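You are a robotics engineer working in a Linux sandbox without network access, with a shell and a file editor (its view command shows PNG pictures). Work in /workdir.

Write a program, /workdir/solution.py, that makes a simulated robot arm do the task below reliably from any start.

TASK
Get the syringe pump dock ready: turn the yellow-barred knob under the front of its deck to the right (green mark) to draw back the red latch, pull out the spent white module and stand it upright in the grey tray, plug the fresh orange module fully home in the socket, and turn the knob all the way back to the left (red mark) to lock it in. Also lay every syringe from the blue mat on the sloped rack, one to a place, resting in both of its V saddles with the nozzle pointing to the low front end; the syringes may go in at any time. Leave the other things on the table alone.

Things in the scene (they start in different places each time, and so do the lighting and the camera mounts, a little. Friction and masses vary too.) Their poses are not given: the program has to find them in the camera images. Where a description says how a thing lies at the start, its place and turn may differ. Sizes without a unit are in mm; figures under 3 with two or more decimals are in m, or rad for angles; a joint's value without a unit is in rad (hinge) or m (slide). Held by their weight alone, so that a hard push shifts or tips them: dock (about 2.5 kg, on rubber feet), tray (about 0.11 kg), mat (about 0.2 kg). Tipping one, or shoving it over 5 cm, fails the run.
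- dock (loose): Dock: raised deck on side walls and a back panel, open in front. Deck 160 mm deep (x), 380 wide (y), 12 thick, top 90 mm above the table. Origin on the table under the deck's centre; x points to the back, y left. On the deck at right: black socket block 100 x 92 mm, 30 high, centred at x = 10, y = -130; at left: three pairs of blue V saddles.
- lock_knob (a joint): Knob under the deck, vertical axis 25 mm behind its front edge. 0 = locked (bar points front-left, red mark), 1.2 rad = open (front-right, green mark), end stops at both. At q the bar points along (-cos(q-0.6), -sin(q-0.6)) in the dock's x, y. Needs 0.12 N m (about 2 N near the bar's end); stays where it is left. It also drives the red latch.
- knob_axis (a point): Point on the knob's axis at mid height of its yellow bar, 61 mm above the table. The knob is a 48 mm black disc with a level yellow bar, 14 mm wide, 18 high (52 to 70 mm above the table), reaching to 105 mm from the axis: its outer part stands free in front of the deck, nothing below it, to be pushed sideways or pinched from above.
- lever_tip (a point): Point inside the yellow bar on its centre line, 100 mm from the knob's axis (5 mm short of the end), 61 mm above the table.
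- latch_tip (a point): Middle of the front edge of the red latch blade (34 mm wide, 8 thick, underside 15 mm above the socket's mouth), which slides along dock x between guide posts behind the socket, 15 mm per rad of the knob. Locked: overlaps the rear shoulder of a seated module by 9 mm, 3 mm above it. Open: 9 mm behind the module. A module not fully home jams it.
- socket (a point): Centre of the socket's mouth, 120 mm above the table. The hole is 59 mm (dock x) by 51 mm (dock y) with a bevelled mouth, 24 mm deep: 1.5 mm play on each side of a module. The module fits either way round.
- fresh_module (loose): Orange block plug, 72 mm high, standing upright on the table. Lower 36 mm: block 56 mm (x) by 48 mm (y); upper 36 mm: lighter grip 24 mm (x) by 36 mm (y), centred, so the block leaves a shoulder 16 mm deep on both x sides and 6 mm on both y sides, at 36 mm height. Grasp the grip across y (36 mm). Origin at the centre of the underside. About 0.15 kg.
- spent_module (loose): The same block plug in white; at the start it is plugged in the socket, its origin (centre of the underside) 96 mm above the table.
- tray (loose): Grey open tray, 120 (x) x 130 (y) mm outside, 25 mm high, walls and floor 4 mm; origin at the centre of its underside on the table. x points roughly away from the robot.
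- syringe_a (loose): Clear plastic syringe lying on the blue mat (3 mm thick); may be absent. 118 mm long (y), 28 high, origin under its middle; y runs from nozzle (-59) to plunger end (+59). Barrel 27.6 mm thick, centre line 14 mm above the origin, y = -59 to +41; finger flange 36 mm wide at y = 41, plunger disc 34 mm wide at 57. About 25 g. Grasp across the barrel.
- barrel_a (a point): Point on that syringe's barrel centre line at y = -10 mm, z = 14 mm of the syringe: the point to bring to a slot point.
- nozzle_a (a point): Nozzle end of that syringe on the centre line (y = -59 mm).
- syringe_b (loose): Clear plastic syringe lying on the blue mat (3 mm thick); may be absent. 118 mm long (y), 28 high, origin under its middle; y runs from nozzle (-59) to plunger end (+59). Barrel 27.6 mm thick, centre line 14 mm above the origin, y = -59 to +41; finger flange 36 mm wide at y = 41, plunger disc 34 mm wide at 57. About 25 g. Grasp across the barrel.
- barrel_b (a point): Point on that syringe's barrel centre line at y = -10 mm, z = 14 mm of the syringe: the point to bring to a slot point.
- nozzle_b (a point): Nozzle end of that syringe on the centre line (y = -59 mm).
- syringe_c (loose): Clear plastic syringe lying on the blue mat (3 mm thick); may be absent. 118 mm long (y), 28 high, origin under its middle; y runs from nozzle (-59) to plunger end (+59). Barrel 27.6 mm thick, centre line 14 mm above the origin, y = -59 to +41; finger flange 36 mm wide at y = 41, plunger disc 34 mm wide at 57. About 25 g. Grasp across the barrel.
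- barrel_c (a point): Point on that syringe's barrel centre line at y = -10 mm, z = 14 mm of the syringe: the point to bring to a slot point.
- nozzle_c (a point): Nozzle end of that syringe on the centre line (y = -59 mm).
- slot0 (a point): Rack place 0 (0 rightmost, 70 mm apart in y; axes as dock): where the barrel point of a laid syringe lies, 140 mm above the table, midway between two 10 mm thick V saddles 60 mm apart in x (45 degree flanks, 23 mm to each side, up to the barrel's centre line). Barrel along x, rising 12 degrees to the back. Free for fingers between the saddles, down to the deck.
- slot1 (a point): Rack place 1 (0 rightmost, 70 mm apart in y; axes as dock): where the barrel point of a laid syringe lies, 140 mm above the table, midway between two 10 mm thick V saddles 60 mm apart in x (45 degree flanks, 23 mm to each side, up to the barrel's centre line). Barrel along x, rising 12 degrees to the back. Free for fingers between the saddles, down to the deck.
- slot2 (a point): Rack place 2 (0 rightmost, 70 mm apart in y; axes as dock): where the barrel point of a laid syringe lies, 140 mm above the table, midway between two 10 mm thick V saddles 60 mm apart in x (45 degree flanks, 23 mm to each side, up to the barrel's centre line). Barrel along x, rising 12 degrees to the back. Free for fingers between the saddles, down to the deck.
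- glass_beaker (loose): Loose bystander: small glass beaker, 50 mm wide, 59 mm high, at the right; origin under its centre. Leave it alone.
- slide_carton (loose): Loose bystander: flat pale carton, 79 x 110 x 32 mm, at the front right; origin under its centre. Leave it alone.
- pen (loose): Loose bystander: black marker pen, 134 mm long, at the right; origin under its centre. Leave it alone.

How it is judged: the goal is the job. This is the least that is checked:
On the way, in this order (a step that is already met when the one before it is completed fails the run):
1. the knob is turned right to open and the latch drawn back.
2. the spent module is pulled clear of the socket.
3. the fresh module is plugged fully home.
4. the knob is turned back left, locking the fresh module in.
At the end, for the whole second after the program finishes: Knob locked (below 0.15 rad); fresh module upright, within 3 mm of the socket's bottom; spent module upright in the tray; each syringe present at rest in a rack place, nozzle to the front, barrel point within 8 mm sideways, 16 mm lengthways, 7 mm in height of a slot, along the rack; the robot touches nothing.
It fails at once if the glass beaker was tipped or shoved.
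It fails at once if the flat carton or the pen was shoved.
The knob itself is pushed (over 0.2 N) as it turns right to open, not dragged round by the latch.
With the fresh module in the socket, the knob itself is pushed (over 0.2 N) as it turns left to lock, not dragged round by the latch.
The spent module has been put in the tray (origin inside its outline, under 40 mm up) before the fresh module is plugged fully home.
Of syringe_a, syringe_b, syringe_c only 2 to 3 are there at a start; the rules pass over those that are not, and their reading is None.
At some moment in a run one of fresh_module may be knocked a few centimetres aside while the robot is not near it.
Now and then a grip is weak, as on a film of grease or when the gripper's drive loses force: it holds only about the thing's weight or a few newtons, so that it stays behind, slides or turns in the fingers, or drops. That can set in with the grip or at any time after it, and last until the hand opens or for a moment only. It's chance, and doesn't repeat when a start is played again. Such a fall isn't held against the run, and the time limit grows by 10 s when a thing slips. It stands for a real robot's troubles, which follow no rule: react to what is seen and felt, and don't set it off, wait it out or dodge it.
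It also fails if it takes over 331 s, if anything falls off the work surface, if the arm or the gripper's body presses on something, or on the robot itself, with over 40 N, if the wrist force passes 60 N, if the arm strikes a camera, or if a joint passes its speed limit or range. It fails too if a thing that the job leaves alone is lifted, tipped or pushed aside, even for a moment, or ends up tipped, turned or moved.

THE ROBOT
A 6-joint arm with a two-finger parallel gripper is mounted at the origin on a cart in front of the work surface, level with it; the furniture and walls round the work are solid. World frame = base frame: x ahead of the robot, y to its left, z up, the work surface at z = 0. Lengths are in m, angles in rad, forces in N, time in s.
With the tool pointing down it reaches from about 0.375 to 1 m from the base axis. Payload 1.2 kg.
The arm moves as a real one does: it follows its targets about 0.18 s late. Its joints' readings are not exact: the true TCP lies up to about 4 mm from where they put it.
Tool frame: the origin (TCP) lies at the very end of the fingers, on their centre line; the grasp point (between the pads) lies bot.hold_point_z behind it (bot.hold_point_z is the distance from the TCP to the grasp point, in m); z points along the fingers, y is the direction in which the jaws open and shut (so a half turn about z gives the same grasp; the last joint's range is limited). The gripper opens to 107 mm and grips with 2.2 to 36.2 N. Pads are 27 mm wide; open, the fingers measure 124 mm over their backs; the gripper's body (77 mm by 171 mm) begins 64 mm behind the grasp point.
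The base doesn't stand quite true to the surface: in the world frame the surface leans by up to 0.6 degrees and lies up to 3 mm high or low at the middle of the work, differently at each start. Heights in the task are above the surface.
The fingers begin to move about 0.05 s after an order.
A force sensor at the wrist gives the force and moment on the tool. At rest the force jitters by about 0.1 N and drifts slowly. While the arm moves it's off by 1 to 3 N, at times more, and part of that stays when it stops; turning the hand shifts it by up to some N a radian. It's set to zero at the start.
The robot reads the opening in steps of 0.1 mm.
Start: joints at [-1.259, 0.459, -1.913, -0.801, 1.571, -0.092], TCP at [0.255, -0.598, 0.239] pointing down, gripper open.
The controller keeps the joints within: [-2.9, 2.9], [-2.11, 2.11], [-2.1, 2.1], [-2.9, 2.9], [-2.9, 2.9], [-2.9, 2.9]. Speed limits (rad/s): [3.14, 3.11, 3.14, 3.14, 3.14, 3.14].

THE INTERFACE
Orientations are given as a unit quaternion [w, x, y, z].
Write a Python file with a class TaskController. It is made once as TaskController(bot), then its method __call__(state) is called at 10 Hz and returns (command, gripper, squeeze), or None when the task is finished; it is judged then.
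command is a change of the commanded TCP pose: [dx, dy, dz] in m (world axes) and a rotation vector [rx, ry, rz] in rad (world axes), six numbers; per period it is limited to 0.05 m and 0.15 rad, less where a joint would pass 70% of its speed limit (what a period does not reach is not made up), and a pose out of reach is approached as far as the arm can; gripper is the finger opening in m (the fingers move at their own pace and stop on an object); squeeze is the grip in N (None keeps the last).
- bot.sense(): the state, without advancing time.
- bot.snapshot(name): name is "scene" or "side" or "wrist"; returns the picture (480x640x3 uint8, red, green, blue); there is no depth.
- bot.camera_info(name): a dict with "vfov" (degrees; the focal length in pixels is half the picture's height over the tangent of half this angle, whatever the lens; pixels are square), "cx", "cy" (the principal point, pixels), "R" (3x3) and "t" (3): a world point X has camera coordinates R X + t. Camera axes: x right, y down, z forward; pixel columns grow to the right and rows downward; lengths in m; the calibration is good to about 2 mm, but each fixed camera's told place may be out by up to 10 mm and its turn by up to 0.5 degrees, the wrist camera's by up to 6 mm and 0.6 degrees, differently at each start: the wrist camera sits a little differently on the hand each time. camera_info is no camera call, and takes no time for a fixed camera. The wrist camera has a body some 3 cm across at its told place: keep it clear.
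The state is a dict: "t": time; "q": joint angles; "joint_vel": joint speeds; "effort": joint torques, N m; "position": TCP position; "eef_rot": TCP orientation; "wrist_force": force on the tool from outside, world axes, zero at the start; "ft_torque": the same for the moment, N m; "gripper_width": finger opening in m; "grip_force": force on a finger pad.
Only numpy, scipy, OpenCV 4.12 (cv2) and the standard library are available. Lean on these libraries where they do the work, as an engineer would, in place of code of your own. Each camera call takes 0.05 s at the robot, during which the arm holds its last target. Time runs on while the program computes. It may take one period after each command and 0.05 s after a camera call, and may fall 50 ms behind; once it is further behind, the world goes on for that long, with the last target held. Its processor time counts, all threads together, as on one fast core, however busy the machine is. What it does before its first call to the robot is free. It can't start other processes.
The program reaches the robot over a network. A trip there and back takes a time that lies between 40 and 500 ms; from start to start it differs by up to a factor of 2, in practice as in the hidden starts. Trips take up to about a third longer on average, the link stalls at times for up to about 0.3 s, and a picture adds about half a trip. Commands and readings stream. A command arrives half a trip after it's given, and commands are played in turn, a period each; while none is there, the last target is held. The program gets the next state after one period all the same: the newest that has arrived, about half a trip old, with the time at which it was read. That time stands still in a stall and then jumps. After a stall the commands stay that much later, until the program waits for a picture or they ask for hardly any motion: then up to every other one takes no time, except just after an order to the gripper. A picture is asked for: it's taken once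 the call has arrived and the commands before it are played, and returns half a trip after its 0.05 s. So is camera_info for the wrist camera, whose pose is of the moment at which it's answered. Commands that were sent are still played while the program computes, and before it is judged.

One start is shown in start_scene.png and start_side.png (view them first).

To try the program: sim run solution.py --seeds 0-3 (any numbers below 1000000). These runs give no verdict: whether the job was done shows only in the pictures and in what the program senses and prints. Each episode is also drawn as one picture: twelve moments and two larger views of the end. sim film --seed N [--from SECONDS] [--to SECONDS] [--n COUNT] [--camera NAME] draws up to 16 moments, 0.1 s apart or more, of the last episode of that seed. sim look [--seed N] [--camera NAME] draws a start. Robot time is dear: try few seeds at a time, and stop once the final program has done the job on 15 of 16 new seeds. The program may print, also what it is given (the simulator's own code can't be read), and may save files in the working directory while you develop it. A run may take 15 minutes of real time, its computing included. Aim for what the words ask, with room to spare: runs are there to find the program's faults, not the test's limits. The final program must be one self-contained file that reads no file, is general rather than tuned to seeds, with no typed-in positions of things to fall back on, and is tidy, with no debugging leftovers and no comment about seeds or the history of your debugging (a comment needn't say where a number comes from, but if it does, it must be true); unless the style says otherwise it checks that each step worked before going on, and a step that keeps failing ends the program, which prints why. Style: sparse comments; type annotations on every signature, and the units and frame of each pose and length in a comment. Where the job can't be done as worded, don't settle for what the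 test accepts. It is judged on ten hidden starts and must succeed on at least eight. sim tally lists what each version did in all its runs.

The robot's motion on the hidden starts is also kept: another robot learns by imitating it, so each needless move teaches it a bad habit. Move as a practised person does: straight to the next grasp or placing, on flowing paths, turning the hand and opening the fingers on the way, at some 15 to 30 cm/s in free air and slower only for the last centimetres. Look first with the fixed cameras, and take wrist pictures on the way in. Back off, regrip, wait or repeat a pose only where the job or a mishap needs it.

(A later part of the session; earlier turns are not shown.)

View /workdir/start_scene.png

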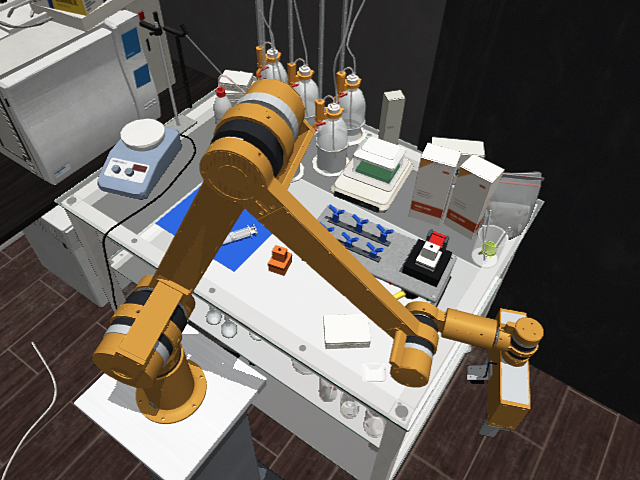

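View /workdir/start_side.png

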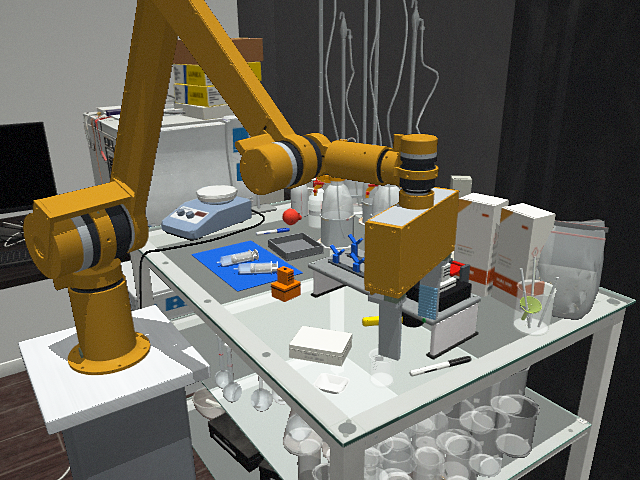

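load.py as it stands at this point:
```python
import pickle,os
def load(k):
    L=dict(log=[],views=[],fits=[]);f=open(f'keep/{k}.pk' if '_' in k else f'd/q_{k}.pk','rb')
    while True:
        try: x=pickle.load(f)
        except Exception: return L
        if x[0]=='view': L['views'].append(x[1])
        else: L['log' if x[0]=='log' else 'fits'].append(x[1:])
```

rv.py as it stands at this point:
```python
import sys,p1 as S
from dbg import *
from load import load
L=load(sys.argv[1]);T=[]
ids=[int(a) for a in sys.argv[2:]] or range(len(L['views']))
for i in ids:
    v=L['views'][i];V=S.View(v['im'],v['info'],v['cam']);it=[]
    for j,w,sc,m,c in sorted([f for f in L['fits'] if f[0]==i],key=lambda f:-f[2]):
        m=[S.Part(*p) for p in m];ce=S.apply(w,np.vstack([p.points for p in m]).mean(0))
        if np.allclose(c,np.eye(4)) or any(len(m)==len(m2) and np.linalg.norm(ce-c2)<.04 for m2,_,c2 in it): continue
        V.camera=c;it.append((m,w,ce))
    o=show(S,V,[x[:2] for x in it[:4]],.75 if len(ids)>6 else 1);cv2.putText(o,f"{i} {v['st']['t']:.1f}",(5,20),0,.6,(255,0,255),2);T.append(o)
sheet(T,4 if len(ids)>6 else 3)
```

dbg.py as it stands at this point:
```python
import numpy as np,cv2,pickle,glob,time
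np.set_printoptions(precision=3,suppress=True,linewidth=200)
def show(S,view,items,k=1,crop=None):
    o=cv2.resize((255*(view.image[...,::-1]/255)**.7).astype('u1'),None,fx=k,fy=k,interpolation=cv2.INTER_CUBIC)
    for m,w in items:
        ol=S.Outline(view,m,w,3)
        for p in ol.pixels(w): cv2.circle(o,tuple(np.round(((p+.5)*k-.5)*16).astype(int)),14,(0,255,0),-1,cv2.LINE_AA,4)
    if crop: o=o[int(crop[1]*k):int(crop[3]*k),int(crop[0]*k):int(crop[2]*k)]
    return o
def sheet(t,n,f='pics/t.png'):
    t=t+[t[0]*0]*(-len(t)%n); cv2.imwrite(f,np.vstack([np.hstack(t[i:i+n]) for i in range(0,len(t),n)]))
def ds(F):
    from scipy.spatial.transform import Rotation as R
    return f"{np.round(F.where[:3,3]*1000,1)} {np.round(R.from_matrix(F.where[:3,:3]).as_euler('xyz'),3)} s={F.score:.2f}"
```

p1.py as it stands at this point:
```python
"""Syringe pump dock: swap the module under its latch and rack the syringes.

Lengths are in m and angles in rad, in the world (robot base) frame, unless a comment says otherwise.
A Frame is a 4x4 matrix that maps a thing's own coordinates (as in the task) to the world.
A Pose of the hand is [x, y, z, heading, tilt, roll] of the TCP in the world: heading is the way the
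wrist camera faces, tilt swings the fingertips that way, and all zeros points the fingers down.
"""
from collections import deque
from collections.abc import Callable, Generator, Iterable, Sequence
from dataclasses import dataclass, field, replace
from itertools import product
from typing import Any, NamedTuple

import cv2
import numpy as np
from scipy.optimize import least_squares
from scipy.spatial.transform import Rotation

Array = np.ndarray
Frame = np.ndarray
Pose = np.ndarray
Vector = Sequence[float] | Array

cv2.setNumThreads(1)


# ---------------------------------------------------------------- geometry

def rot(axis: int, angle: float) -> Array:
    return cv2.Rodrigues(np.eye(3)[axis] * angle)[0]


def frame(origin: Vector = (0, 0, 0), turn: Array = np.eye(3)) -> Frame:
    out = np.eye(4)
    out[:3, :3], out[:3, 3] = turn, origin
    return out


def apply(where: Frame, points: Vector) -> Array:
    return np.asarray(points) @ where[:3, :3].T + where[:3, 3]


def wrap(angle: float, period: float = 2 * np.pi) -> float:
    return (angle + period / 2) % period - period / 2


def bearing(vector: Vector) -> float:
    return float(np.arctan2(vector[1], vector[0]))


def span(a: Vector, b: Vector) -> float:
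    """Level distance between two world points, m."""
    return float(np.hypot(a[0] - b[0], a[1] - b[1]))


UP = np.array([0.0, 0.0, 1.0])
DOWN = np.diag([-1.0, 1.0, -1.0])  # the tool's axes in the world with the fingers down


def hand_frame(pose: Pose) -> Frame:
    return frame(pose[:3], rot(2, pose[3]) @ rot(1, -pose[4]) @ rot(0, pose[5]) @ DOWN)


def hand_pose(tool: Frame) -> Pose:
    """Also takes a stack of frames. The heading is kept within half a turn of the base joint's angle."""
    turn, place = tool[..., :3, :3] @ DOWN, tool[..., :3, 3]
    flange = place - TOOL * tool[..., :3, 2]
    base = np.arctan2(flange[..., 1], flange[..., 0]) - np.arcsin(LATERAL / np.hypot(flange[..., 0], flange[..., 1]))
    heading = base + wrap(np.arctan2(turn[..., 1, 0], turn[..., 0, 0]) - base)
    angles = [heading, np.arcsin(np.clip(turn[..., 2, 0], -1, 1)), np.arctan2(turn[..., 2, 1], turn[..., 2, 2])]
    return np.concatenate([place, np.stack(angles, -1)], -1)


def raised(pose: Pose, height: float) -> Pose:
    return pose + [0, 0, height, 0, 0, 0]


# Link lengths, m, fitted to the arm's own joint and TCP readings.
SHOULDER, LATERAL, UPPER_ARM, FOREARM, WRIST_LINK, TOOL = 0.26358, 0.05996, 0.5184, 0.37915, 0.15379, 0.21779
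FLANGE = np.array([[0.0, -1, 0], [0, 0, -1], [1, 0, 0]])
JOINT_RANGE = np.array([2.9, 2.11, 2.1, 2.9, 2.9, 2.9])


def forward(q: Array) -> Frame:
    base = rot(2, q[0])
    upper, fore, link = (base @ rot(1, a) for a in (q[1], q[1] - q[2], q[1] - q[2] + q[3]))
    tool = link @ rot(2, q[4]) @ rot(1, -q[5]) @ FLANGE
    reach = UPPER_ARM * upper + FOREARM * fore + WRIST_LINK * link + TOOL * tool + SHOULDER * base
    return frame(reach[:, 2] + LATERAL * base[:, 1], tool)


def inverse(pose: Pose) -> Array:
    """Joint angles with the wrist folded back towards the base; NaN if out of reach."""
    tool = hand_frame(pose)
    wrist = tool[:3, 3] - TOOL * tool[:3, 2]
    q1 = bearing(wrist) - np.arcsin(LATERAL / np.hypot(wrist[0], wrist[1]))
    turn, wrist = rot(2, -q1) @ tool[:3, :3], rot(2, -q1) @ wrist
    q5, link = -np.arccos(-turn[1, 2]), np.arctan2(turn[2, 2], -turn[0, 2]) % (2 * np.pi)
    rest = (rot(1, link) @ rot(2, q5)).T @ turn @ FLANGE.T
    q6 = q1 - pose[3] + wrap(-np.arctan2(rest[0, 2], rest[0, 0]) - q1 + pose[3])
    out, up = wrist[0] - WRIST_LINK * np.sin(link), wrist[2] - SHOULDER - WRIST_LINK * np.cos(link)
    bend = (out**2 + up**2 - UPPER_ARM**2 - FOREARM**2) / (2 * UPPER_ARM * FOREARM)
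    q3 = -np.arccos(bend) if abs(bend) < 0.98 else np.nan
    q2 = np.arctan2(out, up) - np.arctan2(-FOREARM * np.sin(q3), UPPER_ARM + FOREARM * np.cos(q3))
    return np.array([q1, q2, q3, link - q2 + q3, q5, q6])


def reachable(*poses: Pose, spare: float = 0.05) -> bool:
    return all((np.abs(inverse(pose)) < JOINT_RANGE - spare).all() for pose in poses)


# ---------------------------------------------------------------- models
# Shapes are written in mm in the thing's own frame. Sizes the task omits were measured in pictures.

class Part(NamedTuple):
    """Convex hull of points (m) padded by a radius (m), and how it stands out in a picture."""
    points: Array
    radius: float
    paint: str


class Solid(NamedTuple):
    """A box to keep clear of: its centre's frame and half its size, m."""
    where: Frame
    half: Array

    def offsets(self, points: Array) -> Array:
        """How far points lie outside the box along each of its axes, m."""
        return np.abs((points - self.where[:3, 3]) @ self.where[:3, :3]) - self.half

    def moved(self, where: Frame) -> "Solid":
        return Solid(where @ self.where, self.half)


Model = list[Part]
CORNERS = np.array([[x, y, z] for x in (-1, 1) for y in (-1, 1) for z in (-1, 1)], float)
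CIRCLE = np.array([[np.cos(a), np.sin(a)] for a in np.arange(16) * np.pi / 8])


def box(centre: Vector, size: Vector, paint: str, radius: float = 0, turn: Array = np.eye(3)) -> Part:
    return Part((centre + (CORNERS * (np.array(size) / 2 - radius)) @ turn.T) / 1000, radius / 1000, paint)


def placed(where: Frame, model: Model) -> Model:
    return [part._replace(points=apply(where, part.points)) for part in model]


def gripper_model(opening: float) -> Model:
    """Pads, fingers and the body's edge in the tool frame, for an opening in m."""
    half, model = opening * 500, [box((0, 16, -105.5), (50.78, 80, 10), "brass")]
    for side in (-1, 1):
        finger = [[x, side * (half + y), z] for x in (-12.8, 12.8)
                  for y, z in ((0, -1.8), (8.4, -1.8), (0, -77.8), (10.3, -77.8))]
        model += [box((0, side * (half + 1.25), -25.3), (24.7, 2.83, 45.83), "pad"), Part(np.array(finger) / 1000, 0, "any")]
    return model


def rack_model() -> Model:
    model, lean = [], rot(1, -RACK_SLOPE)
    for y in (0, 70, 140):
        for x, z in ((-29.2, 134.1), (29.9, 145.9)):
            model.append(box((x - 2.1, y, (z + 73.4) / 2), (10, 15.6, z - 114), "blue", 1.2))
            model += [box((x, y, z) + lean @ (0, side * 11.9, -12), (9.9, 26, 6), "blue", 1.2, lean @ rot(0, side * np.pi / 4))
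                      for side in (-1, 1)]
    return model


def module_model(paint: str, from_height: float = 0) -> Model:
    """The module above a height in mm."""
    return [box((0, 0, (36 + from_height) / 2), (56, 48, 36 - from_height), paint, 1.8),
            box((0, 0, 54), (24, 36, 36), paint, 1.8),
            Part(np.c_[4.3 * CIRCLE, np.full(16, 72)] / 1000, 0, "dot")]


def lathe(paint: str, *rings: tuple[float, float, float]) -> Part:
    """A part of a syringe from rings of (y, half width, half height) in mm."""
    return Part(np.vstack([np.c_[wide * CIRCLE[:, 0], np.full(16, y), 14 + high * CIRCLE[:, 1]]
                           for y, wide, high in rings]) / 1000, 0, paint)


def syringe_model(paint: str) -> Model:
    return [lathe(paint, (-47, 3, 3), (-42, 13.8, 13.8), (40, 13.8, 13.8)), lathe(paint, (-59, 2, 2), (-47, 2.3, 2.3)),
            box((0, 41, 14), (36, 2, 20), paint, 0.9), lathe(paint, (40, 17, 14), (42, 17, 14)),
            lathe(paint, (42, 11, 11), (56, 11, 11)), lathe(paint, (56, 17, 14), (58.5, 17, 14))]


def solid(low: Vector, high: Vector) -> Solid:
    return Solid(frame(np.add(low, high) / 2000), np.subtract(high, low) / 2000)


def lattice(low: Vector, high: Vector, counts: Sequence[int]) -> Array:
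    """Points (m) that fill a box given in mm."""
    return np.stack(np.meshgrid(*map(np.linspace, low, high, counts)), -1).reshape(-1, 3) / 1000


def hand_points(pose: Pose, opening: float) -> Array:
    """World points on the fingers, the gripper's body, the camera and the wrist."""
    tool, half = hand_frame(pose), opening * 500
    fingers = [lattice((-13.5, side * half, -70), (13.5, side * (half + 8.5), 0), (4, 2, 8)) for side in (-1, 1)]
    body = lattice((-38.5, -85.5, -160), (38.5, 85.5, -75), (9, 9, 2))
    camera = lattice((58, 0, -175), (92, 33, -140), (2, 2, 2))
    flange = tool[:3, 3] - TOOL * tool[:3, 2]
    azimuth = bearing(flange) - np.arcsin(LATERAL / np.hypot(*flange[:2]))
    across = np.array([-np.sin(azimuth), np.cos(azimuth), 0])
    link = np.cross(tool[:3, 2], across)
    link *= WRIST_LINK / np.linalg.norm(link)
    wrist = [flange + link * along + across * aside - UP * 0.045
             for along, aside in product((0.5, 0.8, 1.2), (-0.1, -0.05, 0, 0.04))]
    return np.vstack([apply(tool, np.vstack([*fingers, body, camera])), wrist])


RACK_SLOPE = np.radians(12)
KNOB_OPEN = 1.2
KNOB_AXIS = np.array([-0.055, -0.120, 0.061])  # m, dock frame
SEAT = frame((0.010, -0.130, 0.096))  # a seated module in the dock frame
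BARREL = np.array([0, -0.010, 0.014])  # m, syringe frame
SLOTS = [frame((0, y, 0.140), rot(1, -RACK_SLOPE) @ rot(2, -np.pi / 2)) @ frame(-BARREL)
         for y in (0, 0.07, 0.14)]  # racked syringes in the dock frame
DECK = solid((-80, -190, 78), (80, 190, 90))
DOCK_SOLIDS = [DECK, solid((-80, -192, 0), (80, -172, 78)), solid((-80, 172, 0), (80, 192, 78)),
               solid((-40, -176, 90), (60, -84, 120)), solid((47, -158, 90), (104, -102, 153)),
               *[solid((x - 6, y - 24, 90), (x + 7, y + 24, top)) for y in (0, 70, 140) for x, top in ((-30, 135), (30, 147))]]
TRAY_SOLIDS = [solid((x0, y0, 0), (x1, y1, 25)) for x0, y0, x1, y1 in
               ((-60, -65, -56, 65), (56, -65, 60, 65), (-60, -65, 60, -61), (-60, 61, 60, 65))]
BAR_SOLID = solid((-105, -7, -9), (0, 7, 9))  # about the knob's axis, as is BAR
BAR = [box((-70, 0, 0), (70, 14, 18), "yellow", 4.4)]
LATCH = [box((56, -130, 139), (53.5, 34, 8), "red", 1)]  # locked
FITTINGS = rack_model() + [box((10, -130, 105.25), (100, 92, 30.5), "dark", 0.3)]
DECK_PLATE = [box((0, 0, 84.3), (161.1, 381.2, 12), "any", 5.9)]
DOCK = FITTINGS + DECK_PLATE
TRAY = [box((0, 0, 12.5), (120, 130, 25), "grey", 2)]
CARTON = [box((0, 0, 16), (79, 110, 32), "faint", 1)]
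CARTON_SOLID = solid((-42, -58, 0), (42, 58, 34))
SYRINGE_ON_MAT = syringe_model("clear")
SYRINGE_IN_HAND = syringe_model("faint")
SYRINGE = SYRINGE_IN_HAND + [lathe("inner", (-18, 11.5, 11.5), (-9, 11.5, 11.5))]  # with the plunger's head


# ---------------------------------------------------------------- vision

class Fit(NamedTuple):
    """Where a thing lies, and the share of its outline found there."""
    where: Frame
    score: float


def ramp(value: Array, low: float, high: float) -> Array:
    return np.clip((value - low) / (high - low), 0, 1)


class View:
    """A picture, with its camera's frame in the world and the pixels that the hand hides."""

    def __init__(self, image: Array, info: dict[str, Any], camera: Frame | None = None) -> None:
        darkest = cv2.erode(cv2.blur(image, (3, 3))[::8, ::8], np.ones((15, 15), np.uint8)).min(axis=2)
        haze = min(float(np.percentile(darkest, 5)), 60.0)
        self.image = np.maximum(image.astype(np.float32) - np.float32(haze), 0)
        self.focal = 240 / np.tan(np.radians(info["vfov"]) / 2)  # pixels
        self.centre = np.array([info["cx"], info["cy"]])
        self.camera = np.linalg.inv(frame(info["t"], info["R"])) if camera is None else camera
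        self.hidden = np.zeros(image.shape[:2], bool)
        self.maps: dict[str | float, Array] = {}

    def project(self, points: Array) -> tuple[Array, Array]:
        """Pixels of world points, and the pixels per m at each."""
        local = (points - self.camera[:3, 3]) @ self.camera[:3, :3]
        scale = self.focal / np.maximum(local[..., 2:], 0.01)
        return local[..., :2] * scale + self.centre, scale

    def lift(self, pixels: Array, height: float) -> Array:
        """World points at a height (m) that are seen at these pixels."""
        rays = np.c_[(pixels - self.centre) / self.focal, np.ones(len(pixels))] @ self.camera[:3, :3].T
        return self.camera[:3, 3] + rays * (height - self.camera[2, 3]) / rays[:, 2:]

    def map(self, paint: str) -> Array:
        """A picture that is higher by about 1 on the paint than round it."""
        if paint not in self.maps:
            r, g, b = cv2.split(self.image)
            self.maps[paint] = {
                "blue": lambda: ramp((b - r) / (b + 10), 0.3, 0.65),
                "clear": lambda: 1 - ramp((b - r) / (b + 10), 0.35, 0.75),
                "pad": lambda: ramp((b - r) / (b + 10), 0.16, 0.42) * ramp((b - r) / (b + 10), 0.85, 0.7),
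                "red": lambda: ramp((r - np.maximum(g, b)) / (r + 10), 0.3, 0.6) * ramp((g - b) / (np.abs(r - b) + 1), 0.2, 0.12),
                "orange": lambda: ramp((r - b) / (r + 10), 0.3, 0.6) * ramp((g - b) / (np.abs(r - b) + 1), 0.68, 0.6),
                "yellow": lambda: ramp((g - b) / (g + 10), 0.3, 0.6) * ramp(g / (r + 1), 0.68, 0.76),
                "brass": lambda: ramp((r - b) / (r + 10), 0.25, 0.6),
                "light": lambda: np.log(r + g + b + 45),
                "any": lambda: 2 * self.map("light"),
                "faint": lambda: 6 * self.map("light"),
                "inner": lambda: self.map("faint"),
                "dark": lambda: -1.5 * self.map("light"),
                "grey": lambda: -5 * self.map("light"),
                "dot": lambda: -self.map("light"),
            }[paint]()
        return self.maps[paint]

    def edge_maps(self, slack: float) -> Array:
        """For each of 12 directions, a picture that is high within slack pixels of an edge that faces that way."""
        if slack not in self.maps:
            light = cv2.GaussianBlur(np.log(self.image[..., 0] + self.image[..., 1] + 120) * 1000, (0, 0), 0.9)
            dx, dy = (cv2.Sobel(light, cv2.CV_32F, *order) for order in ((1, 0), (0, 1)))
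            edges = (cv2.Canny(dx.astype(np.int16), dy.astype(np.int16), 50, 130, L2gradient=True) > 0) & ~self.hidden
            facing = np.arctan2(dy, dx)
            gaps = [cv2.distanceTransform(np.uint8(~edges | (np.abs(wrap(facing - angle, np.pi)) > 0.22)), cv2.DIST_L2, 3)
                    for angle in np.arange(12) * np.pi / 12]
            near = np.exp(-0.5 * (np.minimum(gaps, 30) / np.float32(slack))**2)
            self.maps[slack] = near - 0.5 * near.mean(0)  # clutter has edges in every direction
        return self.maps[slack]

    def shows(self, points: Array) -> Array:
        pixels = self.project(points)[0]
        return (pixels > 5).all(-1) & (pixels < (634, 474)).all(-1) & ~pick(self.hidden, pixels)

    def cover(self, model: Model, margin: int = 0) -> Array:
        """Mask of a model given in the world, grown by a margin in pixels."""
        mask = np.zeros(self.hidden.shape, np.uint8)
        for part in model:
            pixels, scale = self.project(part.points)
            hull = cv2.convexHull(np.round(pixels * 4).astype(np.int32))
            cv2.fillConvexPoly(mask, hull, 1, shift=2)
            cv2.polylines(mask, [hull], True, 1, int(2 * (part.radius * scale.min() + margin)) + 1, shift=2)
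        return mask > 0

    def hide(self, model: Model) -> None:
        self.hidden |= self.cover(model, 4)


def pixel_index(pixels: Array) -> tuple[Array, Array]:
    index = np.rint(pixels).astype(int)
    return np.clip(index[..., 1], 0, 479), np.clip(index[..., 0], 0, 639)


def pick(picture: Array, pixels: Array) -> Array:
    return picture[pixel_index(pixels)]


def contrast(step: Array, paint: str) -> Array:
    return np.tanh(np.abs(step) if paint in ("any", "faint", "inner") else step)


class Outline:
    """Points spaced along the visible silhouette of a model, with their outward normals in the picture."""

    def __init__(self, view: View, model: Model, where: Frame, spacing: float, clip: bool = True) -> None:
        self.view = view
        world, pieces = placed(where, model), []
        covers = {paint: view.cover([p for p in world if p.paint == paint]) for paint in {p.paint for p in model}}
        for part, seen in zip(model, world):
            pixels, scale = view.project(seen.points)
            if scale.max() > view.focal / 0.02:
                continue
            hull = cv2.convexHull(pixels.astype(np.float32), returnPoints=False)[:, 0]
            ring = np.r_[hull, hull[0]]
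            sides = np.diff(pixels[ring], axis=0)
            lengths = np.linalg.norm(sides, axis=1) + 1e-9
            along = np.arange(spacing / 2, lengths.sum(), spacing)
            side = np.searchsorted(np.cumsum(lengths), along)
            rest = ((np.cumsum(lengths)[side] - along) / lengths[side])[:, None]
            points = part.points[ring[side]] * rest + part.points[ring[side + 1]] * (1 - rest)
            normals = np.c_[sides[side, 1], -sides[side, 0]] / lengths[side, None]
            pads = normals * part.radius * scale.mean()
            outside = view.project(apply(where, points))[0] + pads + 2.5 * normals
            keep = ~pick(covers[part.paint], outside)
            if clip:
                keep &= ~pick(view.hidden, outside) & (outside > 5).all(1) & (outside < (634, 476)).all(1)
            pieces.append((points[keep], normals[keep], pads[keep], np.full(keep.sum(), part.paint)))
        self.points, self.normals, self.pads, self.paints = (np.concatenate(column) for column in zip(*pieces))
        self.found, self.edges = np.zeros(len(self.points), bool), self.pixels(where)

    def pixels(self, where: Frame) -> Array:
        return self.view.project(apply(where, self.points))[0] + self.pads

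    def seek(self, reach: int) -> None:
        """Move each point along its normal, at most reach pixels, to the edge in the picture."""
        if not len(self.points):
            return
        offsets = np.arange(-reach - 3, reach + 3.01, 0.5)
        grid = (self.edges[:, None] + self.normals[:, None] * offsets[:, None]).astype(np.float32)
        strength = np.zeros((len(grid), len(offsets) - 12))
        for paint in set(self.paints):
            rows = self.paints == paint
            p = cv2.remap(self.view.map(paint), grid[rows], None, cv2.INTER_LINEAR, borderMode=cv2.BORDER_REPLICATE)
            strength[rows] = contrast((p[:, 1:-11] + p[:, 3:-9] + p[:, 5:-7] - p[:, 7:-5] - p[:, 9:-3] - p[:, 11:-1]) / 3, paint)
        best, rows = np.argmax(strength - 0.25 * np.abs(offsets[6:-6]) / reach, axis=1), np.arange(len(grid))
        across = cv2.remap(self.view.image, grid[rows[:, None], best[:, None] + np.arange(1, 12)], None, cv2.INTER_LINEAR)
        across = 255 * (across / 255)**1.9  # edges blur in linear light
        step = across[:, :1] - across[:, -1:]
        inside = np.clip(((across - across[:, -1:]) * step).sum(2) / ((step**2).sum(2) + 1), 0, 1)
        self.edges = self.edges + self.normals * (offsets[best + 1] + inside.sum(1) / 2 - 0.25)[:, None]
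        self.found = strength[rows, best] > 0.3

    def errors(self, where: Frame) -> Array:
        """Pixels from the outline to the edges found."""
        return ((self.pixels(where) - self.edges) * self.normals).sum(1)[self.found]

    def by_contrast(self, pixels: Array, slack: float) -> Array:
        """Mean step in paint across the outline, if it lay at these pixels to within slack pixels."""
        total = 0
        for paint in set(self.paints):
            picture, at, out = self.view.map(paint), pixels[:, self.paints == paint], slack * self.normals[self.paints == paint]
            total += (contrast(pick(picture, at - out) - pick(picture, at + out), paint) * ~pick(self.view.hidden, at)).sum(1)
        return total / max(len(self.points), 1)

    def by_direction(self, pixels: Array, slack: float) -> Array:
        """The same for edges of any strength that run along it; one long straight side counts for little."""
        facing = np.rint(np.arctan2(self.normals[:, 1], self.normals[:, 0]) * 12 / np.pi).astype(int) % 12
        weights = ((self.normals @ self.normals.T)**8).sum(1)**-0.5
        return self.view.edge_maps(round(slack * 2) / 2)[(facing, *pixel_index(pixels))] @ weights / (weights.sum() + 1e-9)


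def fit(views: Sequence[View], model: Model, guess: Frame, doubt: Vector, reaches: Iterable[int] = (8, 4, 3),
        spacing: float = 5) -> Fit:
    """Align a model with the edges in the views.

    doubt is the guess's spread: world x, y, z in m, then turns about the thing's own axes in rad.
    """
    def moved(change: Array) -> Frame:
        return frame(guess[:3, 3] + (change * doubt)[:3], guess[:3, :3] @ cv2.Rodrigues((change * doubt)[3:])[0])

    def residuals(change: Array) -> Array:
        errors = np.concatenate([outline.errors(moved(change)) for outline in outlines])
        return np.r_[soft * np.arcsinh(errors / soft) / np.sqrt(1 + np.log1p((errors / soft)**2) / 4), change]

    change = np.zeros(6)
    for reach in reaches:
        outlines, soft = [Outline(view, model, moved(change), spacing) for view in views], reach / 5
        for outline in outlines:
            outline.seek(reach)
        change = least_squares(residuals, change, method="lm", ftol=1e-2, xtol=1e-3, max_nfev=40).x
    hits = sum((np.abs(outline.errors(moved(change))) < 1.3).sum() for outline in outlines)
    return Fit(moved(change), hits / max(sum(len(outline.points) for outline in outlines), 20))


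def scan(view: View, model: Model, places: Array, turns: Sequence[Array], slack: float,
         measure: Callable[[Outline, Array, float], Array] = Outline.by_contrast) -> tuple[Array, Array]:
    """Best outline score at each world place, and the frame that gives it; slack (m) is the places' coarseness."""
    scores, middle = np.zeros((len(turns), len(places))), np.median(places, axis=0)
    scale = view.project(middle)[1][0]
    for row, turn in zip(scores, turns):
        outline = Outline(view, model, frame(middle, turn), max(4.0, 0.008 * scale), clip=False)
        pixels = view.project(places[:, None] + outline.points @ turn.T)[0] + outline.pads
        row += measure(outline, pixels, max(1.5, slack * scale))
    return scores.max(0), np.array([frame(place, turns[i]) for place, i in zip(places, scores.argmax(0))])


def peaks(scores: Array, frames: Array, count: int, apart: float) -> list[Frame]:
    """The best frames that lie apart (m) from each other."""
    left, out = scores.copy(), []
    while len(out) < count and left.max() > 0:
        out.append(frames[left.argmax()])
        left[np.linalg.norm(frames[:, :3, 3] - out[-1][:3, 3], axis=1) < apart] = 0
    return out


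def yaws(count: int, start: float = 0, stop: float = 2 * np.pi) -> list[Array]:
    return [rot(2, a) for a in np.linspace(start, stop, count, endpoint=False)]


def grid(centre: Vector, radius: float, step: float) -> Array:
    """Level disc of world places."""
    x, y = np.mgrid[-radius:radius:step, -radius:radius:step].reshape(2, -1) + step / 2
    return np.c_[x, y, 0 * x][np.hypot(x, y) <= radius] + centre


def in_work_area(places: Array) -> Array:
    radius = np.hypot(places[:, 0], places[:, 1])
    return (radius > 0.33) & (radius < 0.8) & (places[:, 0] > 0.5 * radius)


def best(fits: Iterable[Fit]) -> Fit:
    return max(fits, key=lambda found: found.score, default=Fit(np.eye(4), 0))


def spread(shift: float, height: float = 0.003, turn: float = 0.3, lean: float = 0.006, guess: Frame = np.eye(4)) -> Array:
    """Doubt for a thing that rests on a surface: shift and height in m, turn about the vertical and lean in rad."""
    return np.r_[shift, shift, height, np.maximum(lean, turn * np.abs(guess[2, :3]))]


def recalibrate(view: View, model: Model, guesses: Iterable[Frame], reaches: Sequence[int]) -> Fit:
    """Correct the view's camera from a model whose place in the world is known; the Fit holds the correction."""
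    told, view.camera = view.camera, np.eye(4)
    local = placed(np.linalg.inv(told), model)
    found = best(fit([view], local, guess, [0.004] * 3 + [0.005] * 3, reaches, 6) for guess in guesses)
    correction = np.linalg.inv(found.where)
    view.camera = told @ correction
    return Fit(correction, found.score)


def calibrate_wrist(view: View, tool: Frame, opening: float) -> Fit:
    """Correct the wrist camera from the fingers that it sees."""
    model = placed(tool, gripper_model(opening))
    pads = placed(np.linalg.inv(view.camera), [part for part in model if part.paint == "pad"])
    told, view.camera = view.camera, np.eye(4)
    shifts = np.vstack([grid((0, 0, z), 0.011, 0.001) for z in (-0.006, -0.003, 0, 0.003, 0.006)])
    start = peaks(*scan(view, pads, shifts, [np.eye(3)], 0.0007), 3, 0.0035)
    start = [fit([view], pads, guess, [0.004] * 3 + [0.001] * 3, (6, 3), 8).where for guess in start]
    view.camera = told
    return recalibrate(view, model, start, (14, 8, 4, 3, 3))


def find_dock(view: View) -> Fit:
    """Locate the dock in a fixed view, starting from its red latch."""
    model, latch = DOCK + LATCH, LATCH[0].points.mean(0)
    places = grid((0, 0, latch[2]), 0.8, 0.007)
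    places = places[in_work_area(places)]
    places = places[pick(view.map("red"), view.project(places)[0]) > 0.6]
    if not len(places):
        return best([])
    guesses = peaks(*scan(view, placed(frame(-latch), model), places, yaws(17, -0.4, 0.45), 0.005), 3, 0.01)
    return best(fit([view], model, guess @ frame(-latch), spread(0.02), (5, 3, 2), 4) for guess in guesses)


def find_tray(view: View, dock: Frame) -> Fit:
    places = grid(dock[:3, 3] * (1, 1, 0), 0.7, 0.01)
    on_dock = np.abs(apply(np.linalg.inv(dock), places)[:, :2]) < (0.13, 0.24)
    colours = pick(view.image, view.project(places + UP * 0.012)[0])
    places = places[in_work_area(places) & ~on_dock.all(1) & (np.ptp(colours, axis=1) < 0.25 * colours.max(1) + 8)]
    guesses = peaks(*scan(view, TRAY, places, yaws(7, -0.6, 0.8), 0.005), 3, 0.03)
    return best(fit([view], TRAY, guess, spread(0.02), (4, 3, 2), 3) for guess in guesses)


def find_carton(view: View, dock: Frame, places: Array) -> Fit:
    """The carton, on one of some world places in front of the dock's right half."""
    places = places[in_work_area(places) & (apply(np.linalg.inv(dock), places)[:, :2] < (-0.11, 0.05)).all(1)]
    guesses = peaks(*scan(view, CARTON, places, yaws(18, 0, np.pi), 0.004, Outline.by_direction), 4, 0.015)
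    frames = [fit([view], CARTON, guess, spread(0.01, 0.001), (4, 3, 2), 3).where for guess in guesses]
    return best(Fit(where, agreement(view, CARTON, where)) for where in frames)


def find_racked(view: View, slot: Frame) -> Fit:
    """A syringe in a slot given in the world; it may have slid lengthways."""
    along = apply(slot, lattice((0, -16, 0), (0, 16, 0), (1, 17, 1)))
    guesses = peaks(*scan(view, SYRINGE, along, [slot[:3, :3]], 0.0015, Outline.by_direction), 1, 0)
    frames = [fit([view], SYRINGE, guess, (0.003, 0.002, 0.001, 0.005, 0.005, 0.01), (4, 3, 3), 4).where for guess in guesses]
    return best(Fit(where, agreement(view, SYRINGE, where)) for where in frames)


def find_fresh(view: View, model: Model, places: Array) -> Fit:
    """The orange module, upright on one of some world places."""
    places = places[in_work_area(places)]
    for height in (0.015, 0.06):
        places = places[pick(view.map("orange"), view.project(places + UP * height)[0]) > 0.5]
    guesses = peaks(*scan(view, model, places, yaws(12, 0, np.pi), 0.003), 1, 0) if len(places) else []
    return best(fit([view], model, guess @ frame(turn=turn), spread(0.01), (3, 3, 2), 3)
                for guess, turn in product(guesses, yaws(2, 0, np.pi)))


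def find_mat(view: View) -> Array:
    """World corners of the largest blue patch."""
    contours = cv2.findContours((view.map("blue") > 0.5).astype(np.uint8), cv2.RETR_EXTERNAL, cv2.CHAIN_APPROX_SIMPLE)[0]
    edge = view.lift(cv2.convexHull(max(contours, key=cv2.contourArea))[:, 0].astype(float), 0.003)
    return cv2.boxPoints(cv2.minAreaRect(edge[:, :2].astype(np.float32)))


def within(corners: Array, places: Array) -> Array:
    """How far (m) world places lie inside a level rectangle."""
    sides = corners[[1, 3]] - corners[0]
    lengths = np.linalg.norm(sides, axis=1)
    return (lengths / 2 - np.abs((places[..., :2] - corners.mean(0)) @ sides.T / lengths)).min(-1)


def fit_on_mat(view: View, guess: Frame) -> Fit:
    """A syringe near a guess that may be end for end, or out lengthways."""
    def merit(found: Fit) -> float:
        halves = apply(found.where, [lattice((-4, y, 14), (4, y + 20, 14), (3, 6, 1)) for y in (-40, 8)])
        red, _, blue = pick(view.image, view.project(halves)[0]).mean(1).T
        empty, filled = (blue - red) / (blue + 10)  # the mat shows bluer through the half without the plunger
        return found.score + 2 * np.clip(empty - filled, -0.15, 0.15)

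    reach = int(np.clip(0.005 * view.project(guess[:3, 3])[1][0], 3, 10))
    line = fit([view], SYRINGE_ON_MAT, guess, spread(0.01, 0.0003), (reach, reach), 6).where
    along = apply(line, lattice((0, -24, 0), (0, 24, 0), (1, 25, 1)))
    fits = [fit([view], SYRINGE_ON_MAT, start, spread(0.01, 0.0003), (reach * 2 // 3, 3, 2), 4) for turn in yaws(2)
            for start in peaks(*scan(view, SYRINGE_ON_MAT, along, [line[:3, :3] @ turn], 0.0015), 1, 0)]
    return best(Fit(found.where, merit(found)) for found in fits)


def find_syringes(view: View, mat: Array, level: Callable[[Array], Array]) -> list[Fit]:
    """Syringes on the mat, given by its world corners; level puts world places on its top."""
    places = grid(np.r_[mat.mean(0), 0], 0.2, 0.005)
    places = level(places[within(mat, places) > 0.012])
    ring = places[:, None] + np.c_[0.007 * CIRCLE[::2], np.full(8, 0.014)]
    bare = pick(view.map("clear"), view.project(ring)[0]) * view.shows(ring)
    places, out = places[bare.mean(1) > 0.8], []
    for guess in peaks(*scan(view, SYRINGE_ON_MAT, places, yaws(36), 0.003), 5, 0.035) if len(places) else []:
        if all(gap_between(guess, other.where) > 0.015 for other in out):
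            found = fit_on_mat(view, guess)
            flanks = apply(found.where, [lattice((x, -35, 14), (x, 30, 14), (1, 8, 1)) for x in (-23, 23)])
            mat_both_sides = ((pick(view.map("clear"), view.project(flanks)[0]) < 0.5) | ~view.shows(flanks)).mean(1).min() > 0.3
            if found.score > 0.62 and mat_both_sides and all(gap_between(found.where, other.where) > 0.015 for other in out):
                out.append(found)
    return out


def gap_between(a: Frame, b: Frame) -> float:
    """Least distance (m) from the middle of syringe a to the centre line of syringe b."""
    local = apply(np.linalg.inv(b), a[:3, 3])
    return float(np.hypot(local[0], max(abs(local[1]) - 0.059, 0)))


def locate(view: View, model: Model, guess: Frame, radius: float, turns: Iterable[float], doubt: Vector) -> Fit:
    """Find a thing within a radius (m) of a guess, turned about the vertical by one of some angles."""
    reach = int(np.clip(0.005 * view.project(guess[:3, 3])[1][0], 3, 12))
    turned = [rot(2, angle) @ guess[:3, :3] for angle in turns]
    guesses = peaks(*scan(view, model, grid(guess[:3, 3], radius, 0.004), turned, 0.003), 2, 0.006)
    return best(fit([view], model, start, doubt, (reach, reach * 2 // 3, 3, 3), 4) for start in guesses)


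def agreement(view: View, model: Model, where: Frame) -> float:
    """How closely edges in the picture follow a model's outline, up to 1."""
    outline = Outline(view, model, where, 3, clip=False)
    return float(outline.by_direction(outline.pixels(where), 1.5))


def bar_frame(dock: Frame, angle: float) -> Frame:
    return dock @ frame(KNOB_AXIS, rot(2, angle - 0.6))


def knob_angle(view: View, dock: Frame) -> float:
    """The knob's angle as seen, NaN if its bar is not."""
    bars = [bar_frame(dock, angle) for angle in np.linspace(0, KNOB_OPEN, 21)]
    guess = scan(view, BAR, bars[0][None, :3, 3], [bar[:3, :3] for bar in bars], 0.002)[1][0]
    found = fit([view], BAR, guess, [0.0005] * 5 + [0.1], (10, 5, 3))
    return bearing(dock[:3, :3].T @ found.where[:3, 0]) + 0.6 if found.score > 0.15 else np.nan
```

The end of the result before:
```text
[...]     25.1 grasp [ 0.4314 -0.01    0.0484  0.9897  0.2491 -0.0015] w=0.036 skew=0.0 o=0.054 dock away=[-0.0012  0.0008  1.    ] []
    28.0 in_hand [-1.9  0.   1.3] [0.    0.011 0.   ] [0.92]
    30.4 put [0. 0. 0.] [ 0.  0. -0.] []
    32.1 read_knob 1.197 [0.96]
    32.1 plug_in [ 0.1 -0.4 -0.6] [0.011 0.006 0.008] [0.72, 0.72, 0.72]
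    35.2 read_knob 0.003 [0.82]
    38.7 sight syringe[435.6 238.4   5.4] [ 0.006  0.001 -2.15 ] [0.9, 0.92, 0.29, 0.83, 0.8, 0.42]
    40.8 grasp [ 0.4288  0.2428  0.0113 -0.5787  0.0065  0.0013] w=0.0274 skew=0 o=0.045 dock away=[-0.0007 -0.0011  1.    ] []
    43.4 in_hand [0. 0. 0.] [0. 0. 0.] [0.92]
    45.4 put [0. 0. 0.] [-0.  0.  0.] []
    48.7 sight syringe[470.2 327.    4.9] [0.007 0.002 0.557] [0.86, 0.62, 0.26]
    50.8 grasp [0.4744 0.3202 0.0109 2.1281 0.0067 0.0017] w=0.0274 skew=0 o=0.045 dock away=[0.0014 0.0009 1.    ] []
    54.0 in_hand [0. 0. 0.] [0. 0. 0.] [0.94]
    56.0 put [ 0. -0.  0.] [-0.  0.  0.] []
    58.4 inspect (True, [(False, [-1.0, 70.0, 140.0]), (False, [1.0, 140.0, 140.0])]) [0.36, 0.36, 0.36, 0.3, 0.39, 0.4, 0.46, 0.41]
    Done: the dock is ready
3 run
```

```bash
cd /workdir && cp d/q_9200.pk keep/q_9200.pk; cp d/q_9909.pk keep/q_9909.pk; cp d/q_5393.pk keep/q_5393.pk; cat tr.py; python3 -c "
from load import load
import numpy as np
L=load('9200');print([(i,round(v['st']['t'],1)) for i,v in enumerate(L['views'])])
L=load('9909')
for st,tg,op in L['log']:
    if np.linalg.norm(st['wrist_force'])>6: print(round(st['t'],2),np.round(st['wrist_force'],1),np.round(st['position']*1000,1),np.round(tg[:3,3]*1000,1))
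"; python3 rv.py 9200 15 17 19
```

```text
import sys,p1 as S
from dbg import *
from load import load
L=load(sys.argv[1])
for a,b in zip(sys.argv[2::2],sys.argv[3::2]):
  for st,T,o in L['log']:
    if float(a)<=st['t']<=float(b): print(f"{st['t']:.2f}",np.round(T[:3,3]*1000,1),np.round((st['position']-T[:3,3])*1000,1),np.round(st['wrist_force'],1),f"w={st['gripper_width']*1000:.1f} g={st['grip_force']:.1f} o={o*1000:.0f}")
  print()
[(0, 0.3), (1, 0.3), (2, 5.0), (3, 5.2), (4, 8.3), (5, 9.0), (6, 11.2), (7, 16.8), (8, 19.1), (9, 21.8), (10, 26.6), (11, 30.6), (12, 33.6), (13, 36.8), (14, 41.2), (15, 45.6), (16, 50.6), (17, 55.4), (18, 60.8), (19, 65.6), (20, 67.7), (21, 68.2), (22, 68.4)]
8.97 [-1.1  6.1 -3.9] [ 507.4 -352.4   53.1] [ 506.5 -352.4   53.6]
9.07 [-0.9  6.2 -4. ] [ 507.4 -352.4   53.1] [ 505.7 -351.5   53.6]
9.18 [-1.   6.1 -4. ] [ 507.4 -352.4   53.1] [ 504.9 -350.5   53.6]
20.19 [-2.6  0.6  9.7] [634.8 266.   49.8] [634.8 266.   49.8]
20.29 [-3.5  0.6 13.2] [634.8 266.   49.8] [634.8 266.   49.8]
20.4 [-4.5  0.9 17.1] [634.8 266.1  49.7] [634.8 266.   49.8]
20.49 [-5.2  0.6 17.4] [634.8 266.1  49.7] [634.8 266.   49.8]
48.14 [-0.8  3.7  6.8] [592.8 -31.1 131.9] [593.  -31.6 132.6]
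48.23 [-1.2  4.1  7.5] [592.8 -31.  131.7] [593.  -31.6 132.6]
58.32 [-1.   3.4  5.5] [ 600.4 -101.1  132. ] [ 600.5 -101.3  132.3]
58.42 [-1.   4.5  8.1] [ 600.4 -100.8  131.6] [ 600.5 -101.3  132.3]
58.52 [-1.4  4.8  8.4] [ 600.4 -100.6  131.4] [ 600.5 -101.3  132.3]
```

View /workdir/pics/t.png

```bash
cd /workdir && python3 tr.py 9909 19.0 21.2; python3 -c "
from load import load
import numpy as np
L=load('9200')
for f in L['fits']:
    if f[0]==17: print(np.round(f[1][:3,3],3),round(np.arctan2(f[1][1,0],f[1][0,0]),2),f[2])
"
```

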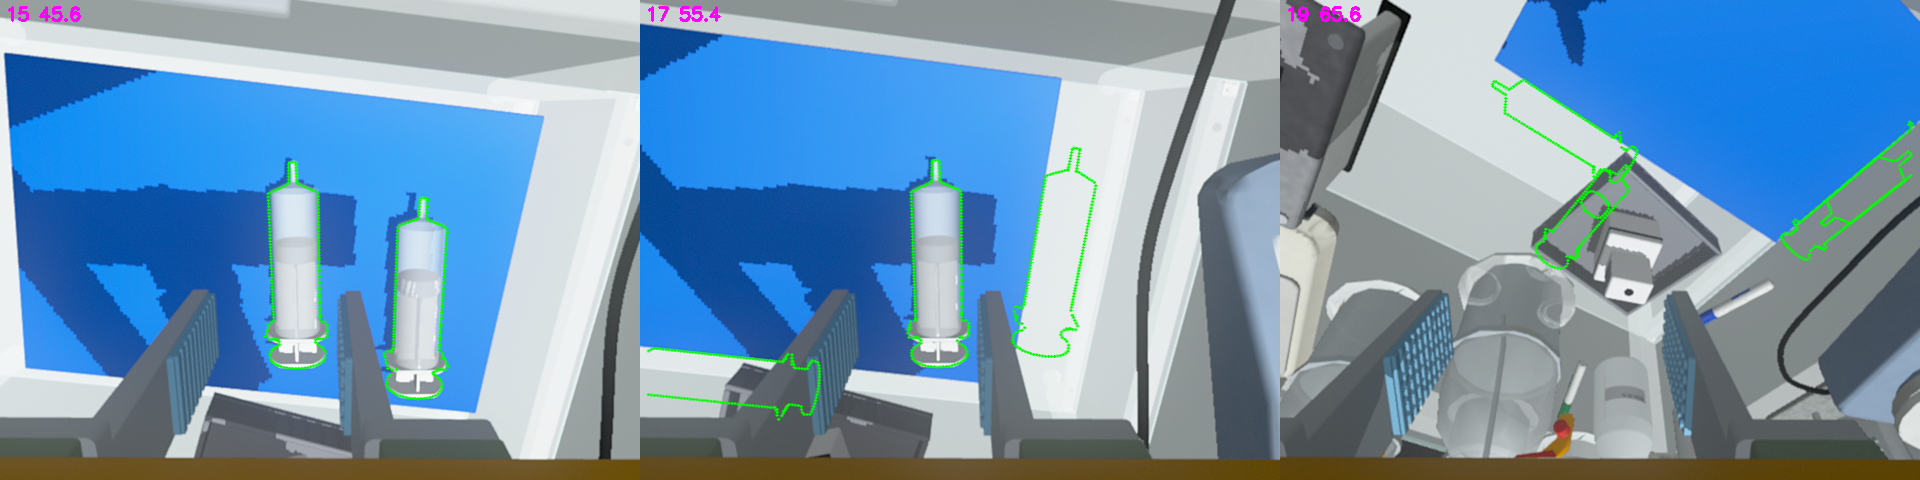

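```text
19.10 [635.  265.3  52.1] [-1.2  0.6 20.2] [-0.5 -0.2 -2.3] w=36.0 g=22.0 o=0
19.19 [635.  265.3  51.3] [-0.8  0.6 15.1] [-0.5  0.2 -1.2] w=36.0 g=22.0 o=0
19.29 [635.  265.3  50.5] [-0.5  0.7 10.8] [-0.5  0.1 -1.6] w=36.0 g=22.0 o=0
19.39 [635.  265.3  49.7] [-0.4  0.7  8.1] [ 0.2  0.2 -1.9] w=36.0 g=22.0 o=0
19.49 [635.  265.3  48.9] [-0.3  0.7  6.5] [-0.6 -0.1 -1.6] w=36.0 g=22.0 o=0
19.58 [635.  265.3  48.1] [-0.2  0.7  5.7] [-0.5 -0.5 -0.9] w=36.0 g=22.0 o=0
19.69 [635.  265.3  47.3] [-0.2  0.7  5.2] [-0.1 -0.  -1.8] w=36.0 g=22.0 o=0
19.79 [635.  265.3  46.5] [-0.2  0.7  5.1] [ 0.  -0.3 -1.6] w=36.0 g=22.0 o=0
19.90 [635.  265.3  45.7] [-0.2  0.7  4.9] [ 0.1 -0.1 -1.4] w=36.0 g=22.0 o=0
19.99 [634.8 266.   49.8] [0. 0. 0.] [-0.9  0.6  2.9] w=36.0 g=22.0 o=0
20.10 [634.8 266.   49.8] [ 0.  0. -0.] [-1.5  0.4  5.6] w=36.0 g=22.0 o=50
20.19 [634.8 266.   49.8] [ 0.  0. -0.] [-2.6  0.6  9.7] w=36.0 g=22.0 o=50
20.29 [634.8 266.   49.8] [ 0.   0.  -0.1] [-3.5  0.6 13.2] w=36.0 g=22.0 o=50
20.40 [634.8 266.   49.8] [ 0.   0.  -0.1] [-4.5  0.9 17.1] w=36.0 g=22.0 o=50
20.49 [634.8 266.   49.8] [ 0.1  0.1 -0.1] [-5.2  0.6 17.4] w=36.0 g=22.0 o=50
20.58 [634.8 266.   49.8] [ 0.6  0.3 -0.8] [0.3 0.2 0.4] w=40.4 g=0.0 o=50
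20.69 [634.8 266.   51.7] [ 0.1  0.1 -3.2] [-0.3 -0.1 -0.1] w=49.0 g=0.0 o=50

[0.449 0.346 0.008] -1.44 0.6292134831460674
[0.449 0.345 0.008] -1.44 0.6240601503759399
[0.466 0.347 0.008] 1.71 0.31851851851851853
[0.415 0.412 0.008] -1.56 0.2553191489361702
[0.433 0.413 0.009] -1.56 0.2556390977443609
[0.424 0.413 0.008] 1.58 0.24161073825503357
[0.541 0.211 0.008] -3.13 0.6216216216216216
[0.541 0.209 0.008] -3.13 0.5925925925925926
[0.541 0.219 0.008] 0.01 0.6274509803921569
```

```bash
cd /workdir && cp p1.py p1prev.py && python3 - <<'E'
s=open('p1.py').read()
a='''            mat_both_sides = ((pick(view.map("clear"), view.project(flanks)[0]) < 0.5) | ~view.shows(flanks)).mean(1).min() > 0.3
'''
b='''            shown, blue = view.shows(flanks), pick(view.map("clear"), view.project(flanks)[0]) < 0.5
            mat_both_sides = ((shown & blue).sum(1) >= 0.3 * shown.sum(1)).all()
'''
assert a in s
open('p1.py','w').write(s.replace(a,b))
E
cat > w8.py <<'E'
import p1 as S,p1prev as P,glob,os
from p1 import *
from dbg import *
from load import load
n=0
for fn in sorted(glob.glob('keep/[nqm]_*.pk')):
    L=load(os.path.basename(fn)[:-3]);V=L['views']
    sid=[f for f in L['fits'] if np.allclose(f[4],np.eye(4)) and len(f[3])==21][-1][0]
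    side=[v for v in V[sid+1:] if np.allclose(v['info']['t'],V[sid]['info']['t'])]
    mat=find_mat(View(V[sid]['im'],V[sid]['info'],side[0]['cam'] if side else V[sid]['cam']))
    for i in sorted({f[0] for f in L['fits'] if len(f[3])==6 and f[3][0][2]=='clear'}):
        z=np.median([f[1][2,3] for f in L['fits'] if f[0]==i and len(f[3])==6 and f[3][0][2]=='clear']);R=[]
        for M in (P,S):
            v=V[i];W=M.View(v['im'],v['info'],v['cam']);st=v['st']
            if np.allclose(v['info']['t'],V[1]['info']['t']):
                W.hidden[405:]=True;W.hide(placed(frame(st['position'],Rotation.from_quat(st['eef_rot'],scalar_first=True).as_matrix()),gripper_model(st['gripper_width'])))
            R.append([(np.round(f.where[:2,3],3).tolist(),round(float(f.score),2)) for f in M.find_syringes(W,mat,lambda p:p*(1,1,0)+(0,0,z))])
        n+=len(R[1])
        if R[0]!=R[1]: print(fn,i,R)
        elif any(s<.72 for _,s in R[1]): print('  low',fn,i,R[1])
print(n)
E
python3 w8.py
```

```text
136
```

```bash
cd /workdir && cat > w9.py <<'E'
from p1 import *
from load import load
L=load('q_9200');v=L['views'][17];st=v['st'];W=View(v['im'],v['info'],v['cam']);W.hidden[405:]=True
W.hide(placed(frame(st['position'],Rotation.from_quat(st['eef_rot'],scalar_first=True).as_matrix()),gripper_model(st['gripper_width'])))
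for f in L['fits']:
    if f[0]==17 and f[2]>.5:
        fl=apply(f[1],[lattice((x,-35,14),(x,30,14),(1,8,1)) for x in (-23,23)]);sh,bl=W.shows(fl),pick(W.map('clear'),W.project(fl)[0])<.5
        print(np.round(f[1][:2,3],3),'old',(bl|~sh).mean(1).min()>.3,'new',((sh&bl).sum(1)>=.3*sh.sum(1)).all(),sh.sum(1),(sh&bl).sum(1))
E
python3 w9.py; cat p1.py p2.py > solution.py; python3 -m pyflakes solution.py; awk 'length>130' solution.py; sim run solution.py --seeds 200-203 | cut -c1-200
```

```text
[0.449 0.346] old True new True [6 8] [6 8]
[0.449 0.345] old True new True [6 8] [6 8]
[0.541 0.211] old True new False [2 8] [0 8]
[0.541 0.209] old True new False [2 8] [0 8]
[0.541 0.219] old True new False [8 1] [8 0]
seed 200: ran (67.39 s, 1.88 s of it while the program computed)
  peaks (forces smoothed over 0.04 s; joint_speed as a share of its limit): {'wrist_N': 11.18, 'joint_speed': 0.53}
  printed:
    Done: the dock is ready
seed 201: ran (59.83 s, 1.73 s of it while the program computed)
  peaks (forces smoothed over 0.04 s; joint_speed as a share of its limit): {'wrist_N': 13.6, 'joint_speed': 0.5}
  printed:
    Done: the dock is ready
seed 202: ran (70.63 s, 1.93 s of it while the program computed)
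  peaks (forces smoothed over 0.04 s; joint_speed as a share of its limit): {'wrist_N': 12.31, 'joint_speed': 0.48}
  printed:
    Done: the dock is ready
seed 203: ran (72.64 s, 1.93 s of it while the program computed)
  peaks (forces smoothed over 0.04 s; joint_speed as a share of its limit): {'wrist_N': 11.6, 'joint_speed': 0.48}
  printed:
    Done: the dock is ready
seed 200 drawn, picture: /workdir/pics/film_91_200.png
seed 201 drawn, picture: /workdir/pics/film_91_201.png
seed 202 drawn, picture: /workdir/pics/film_91_202.png
seed 203 drawn, picture: /workdir/pics/film_91_203.png
4 run
```

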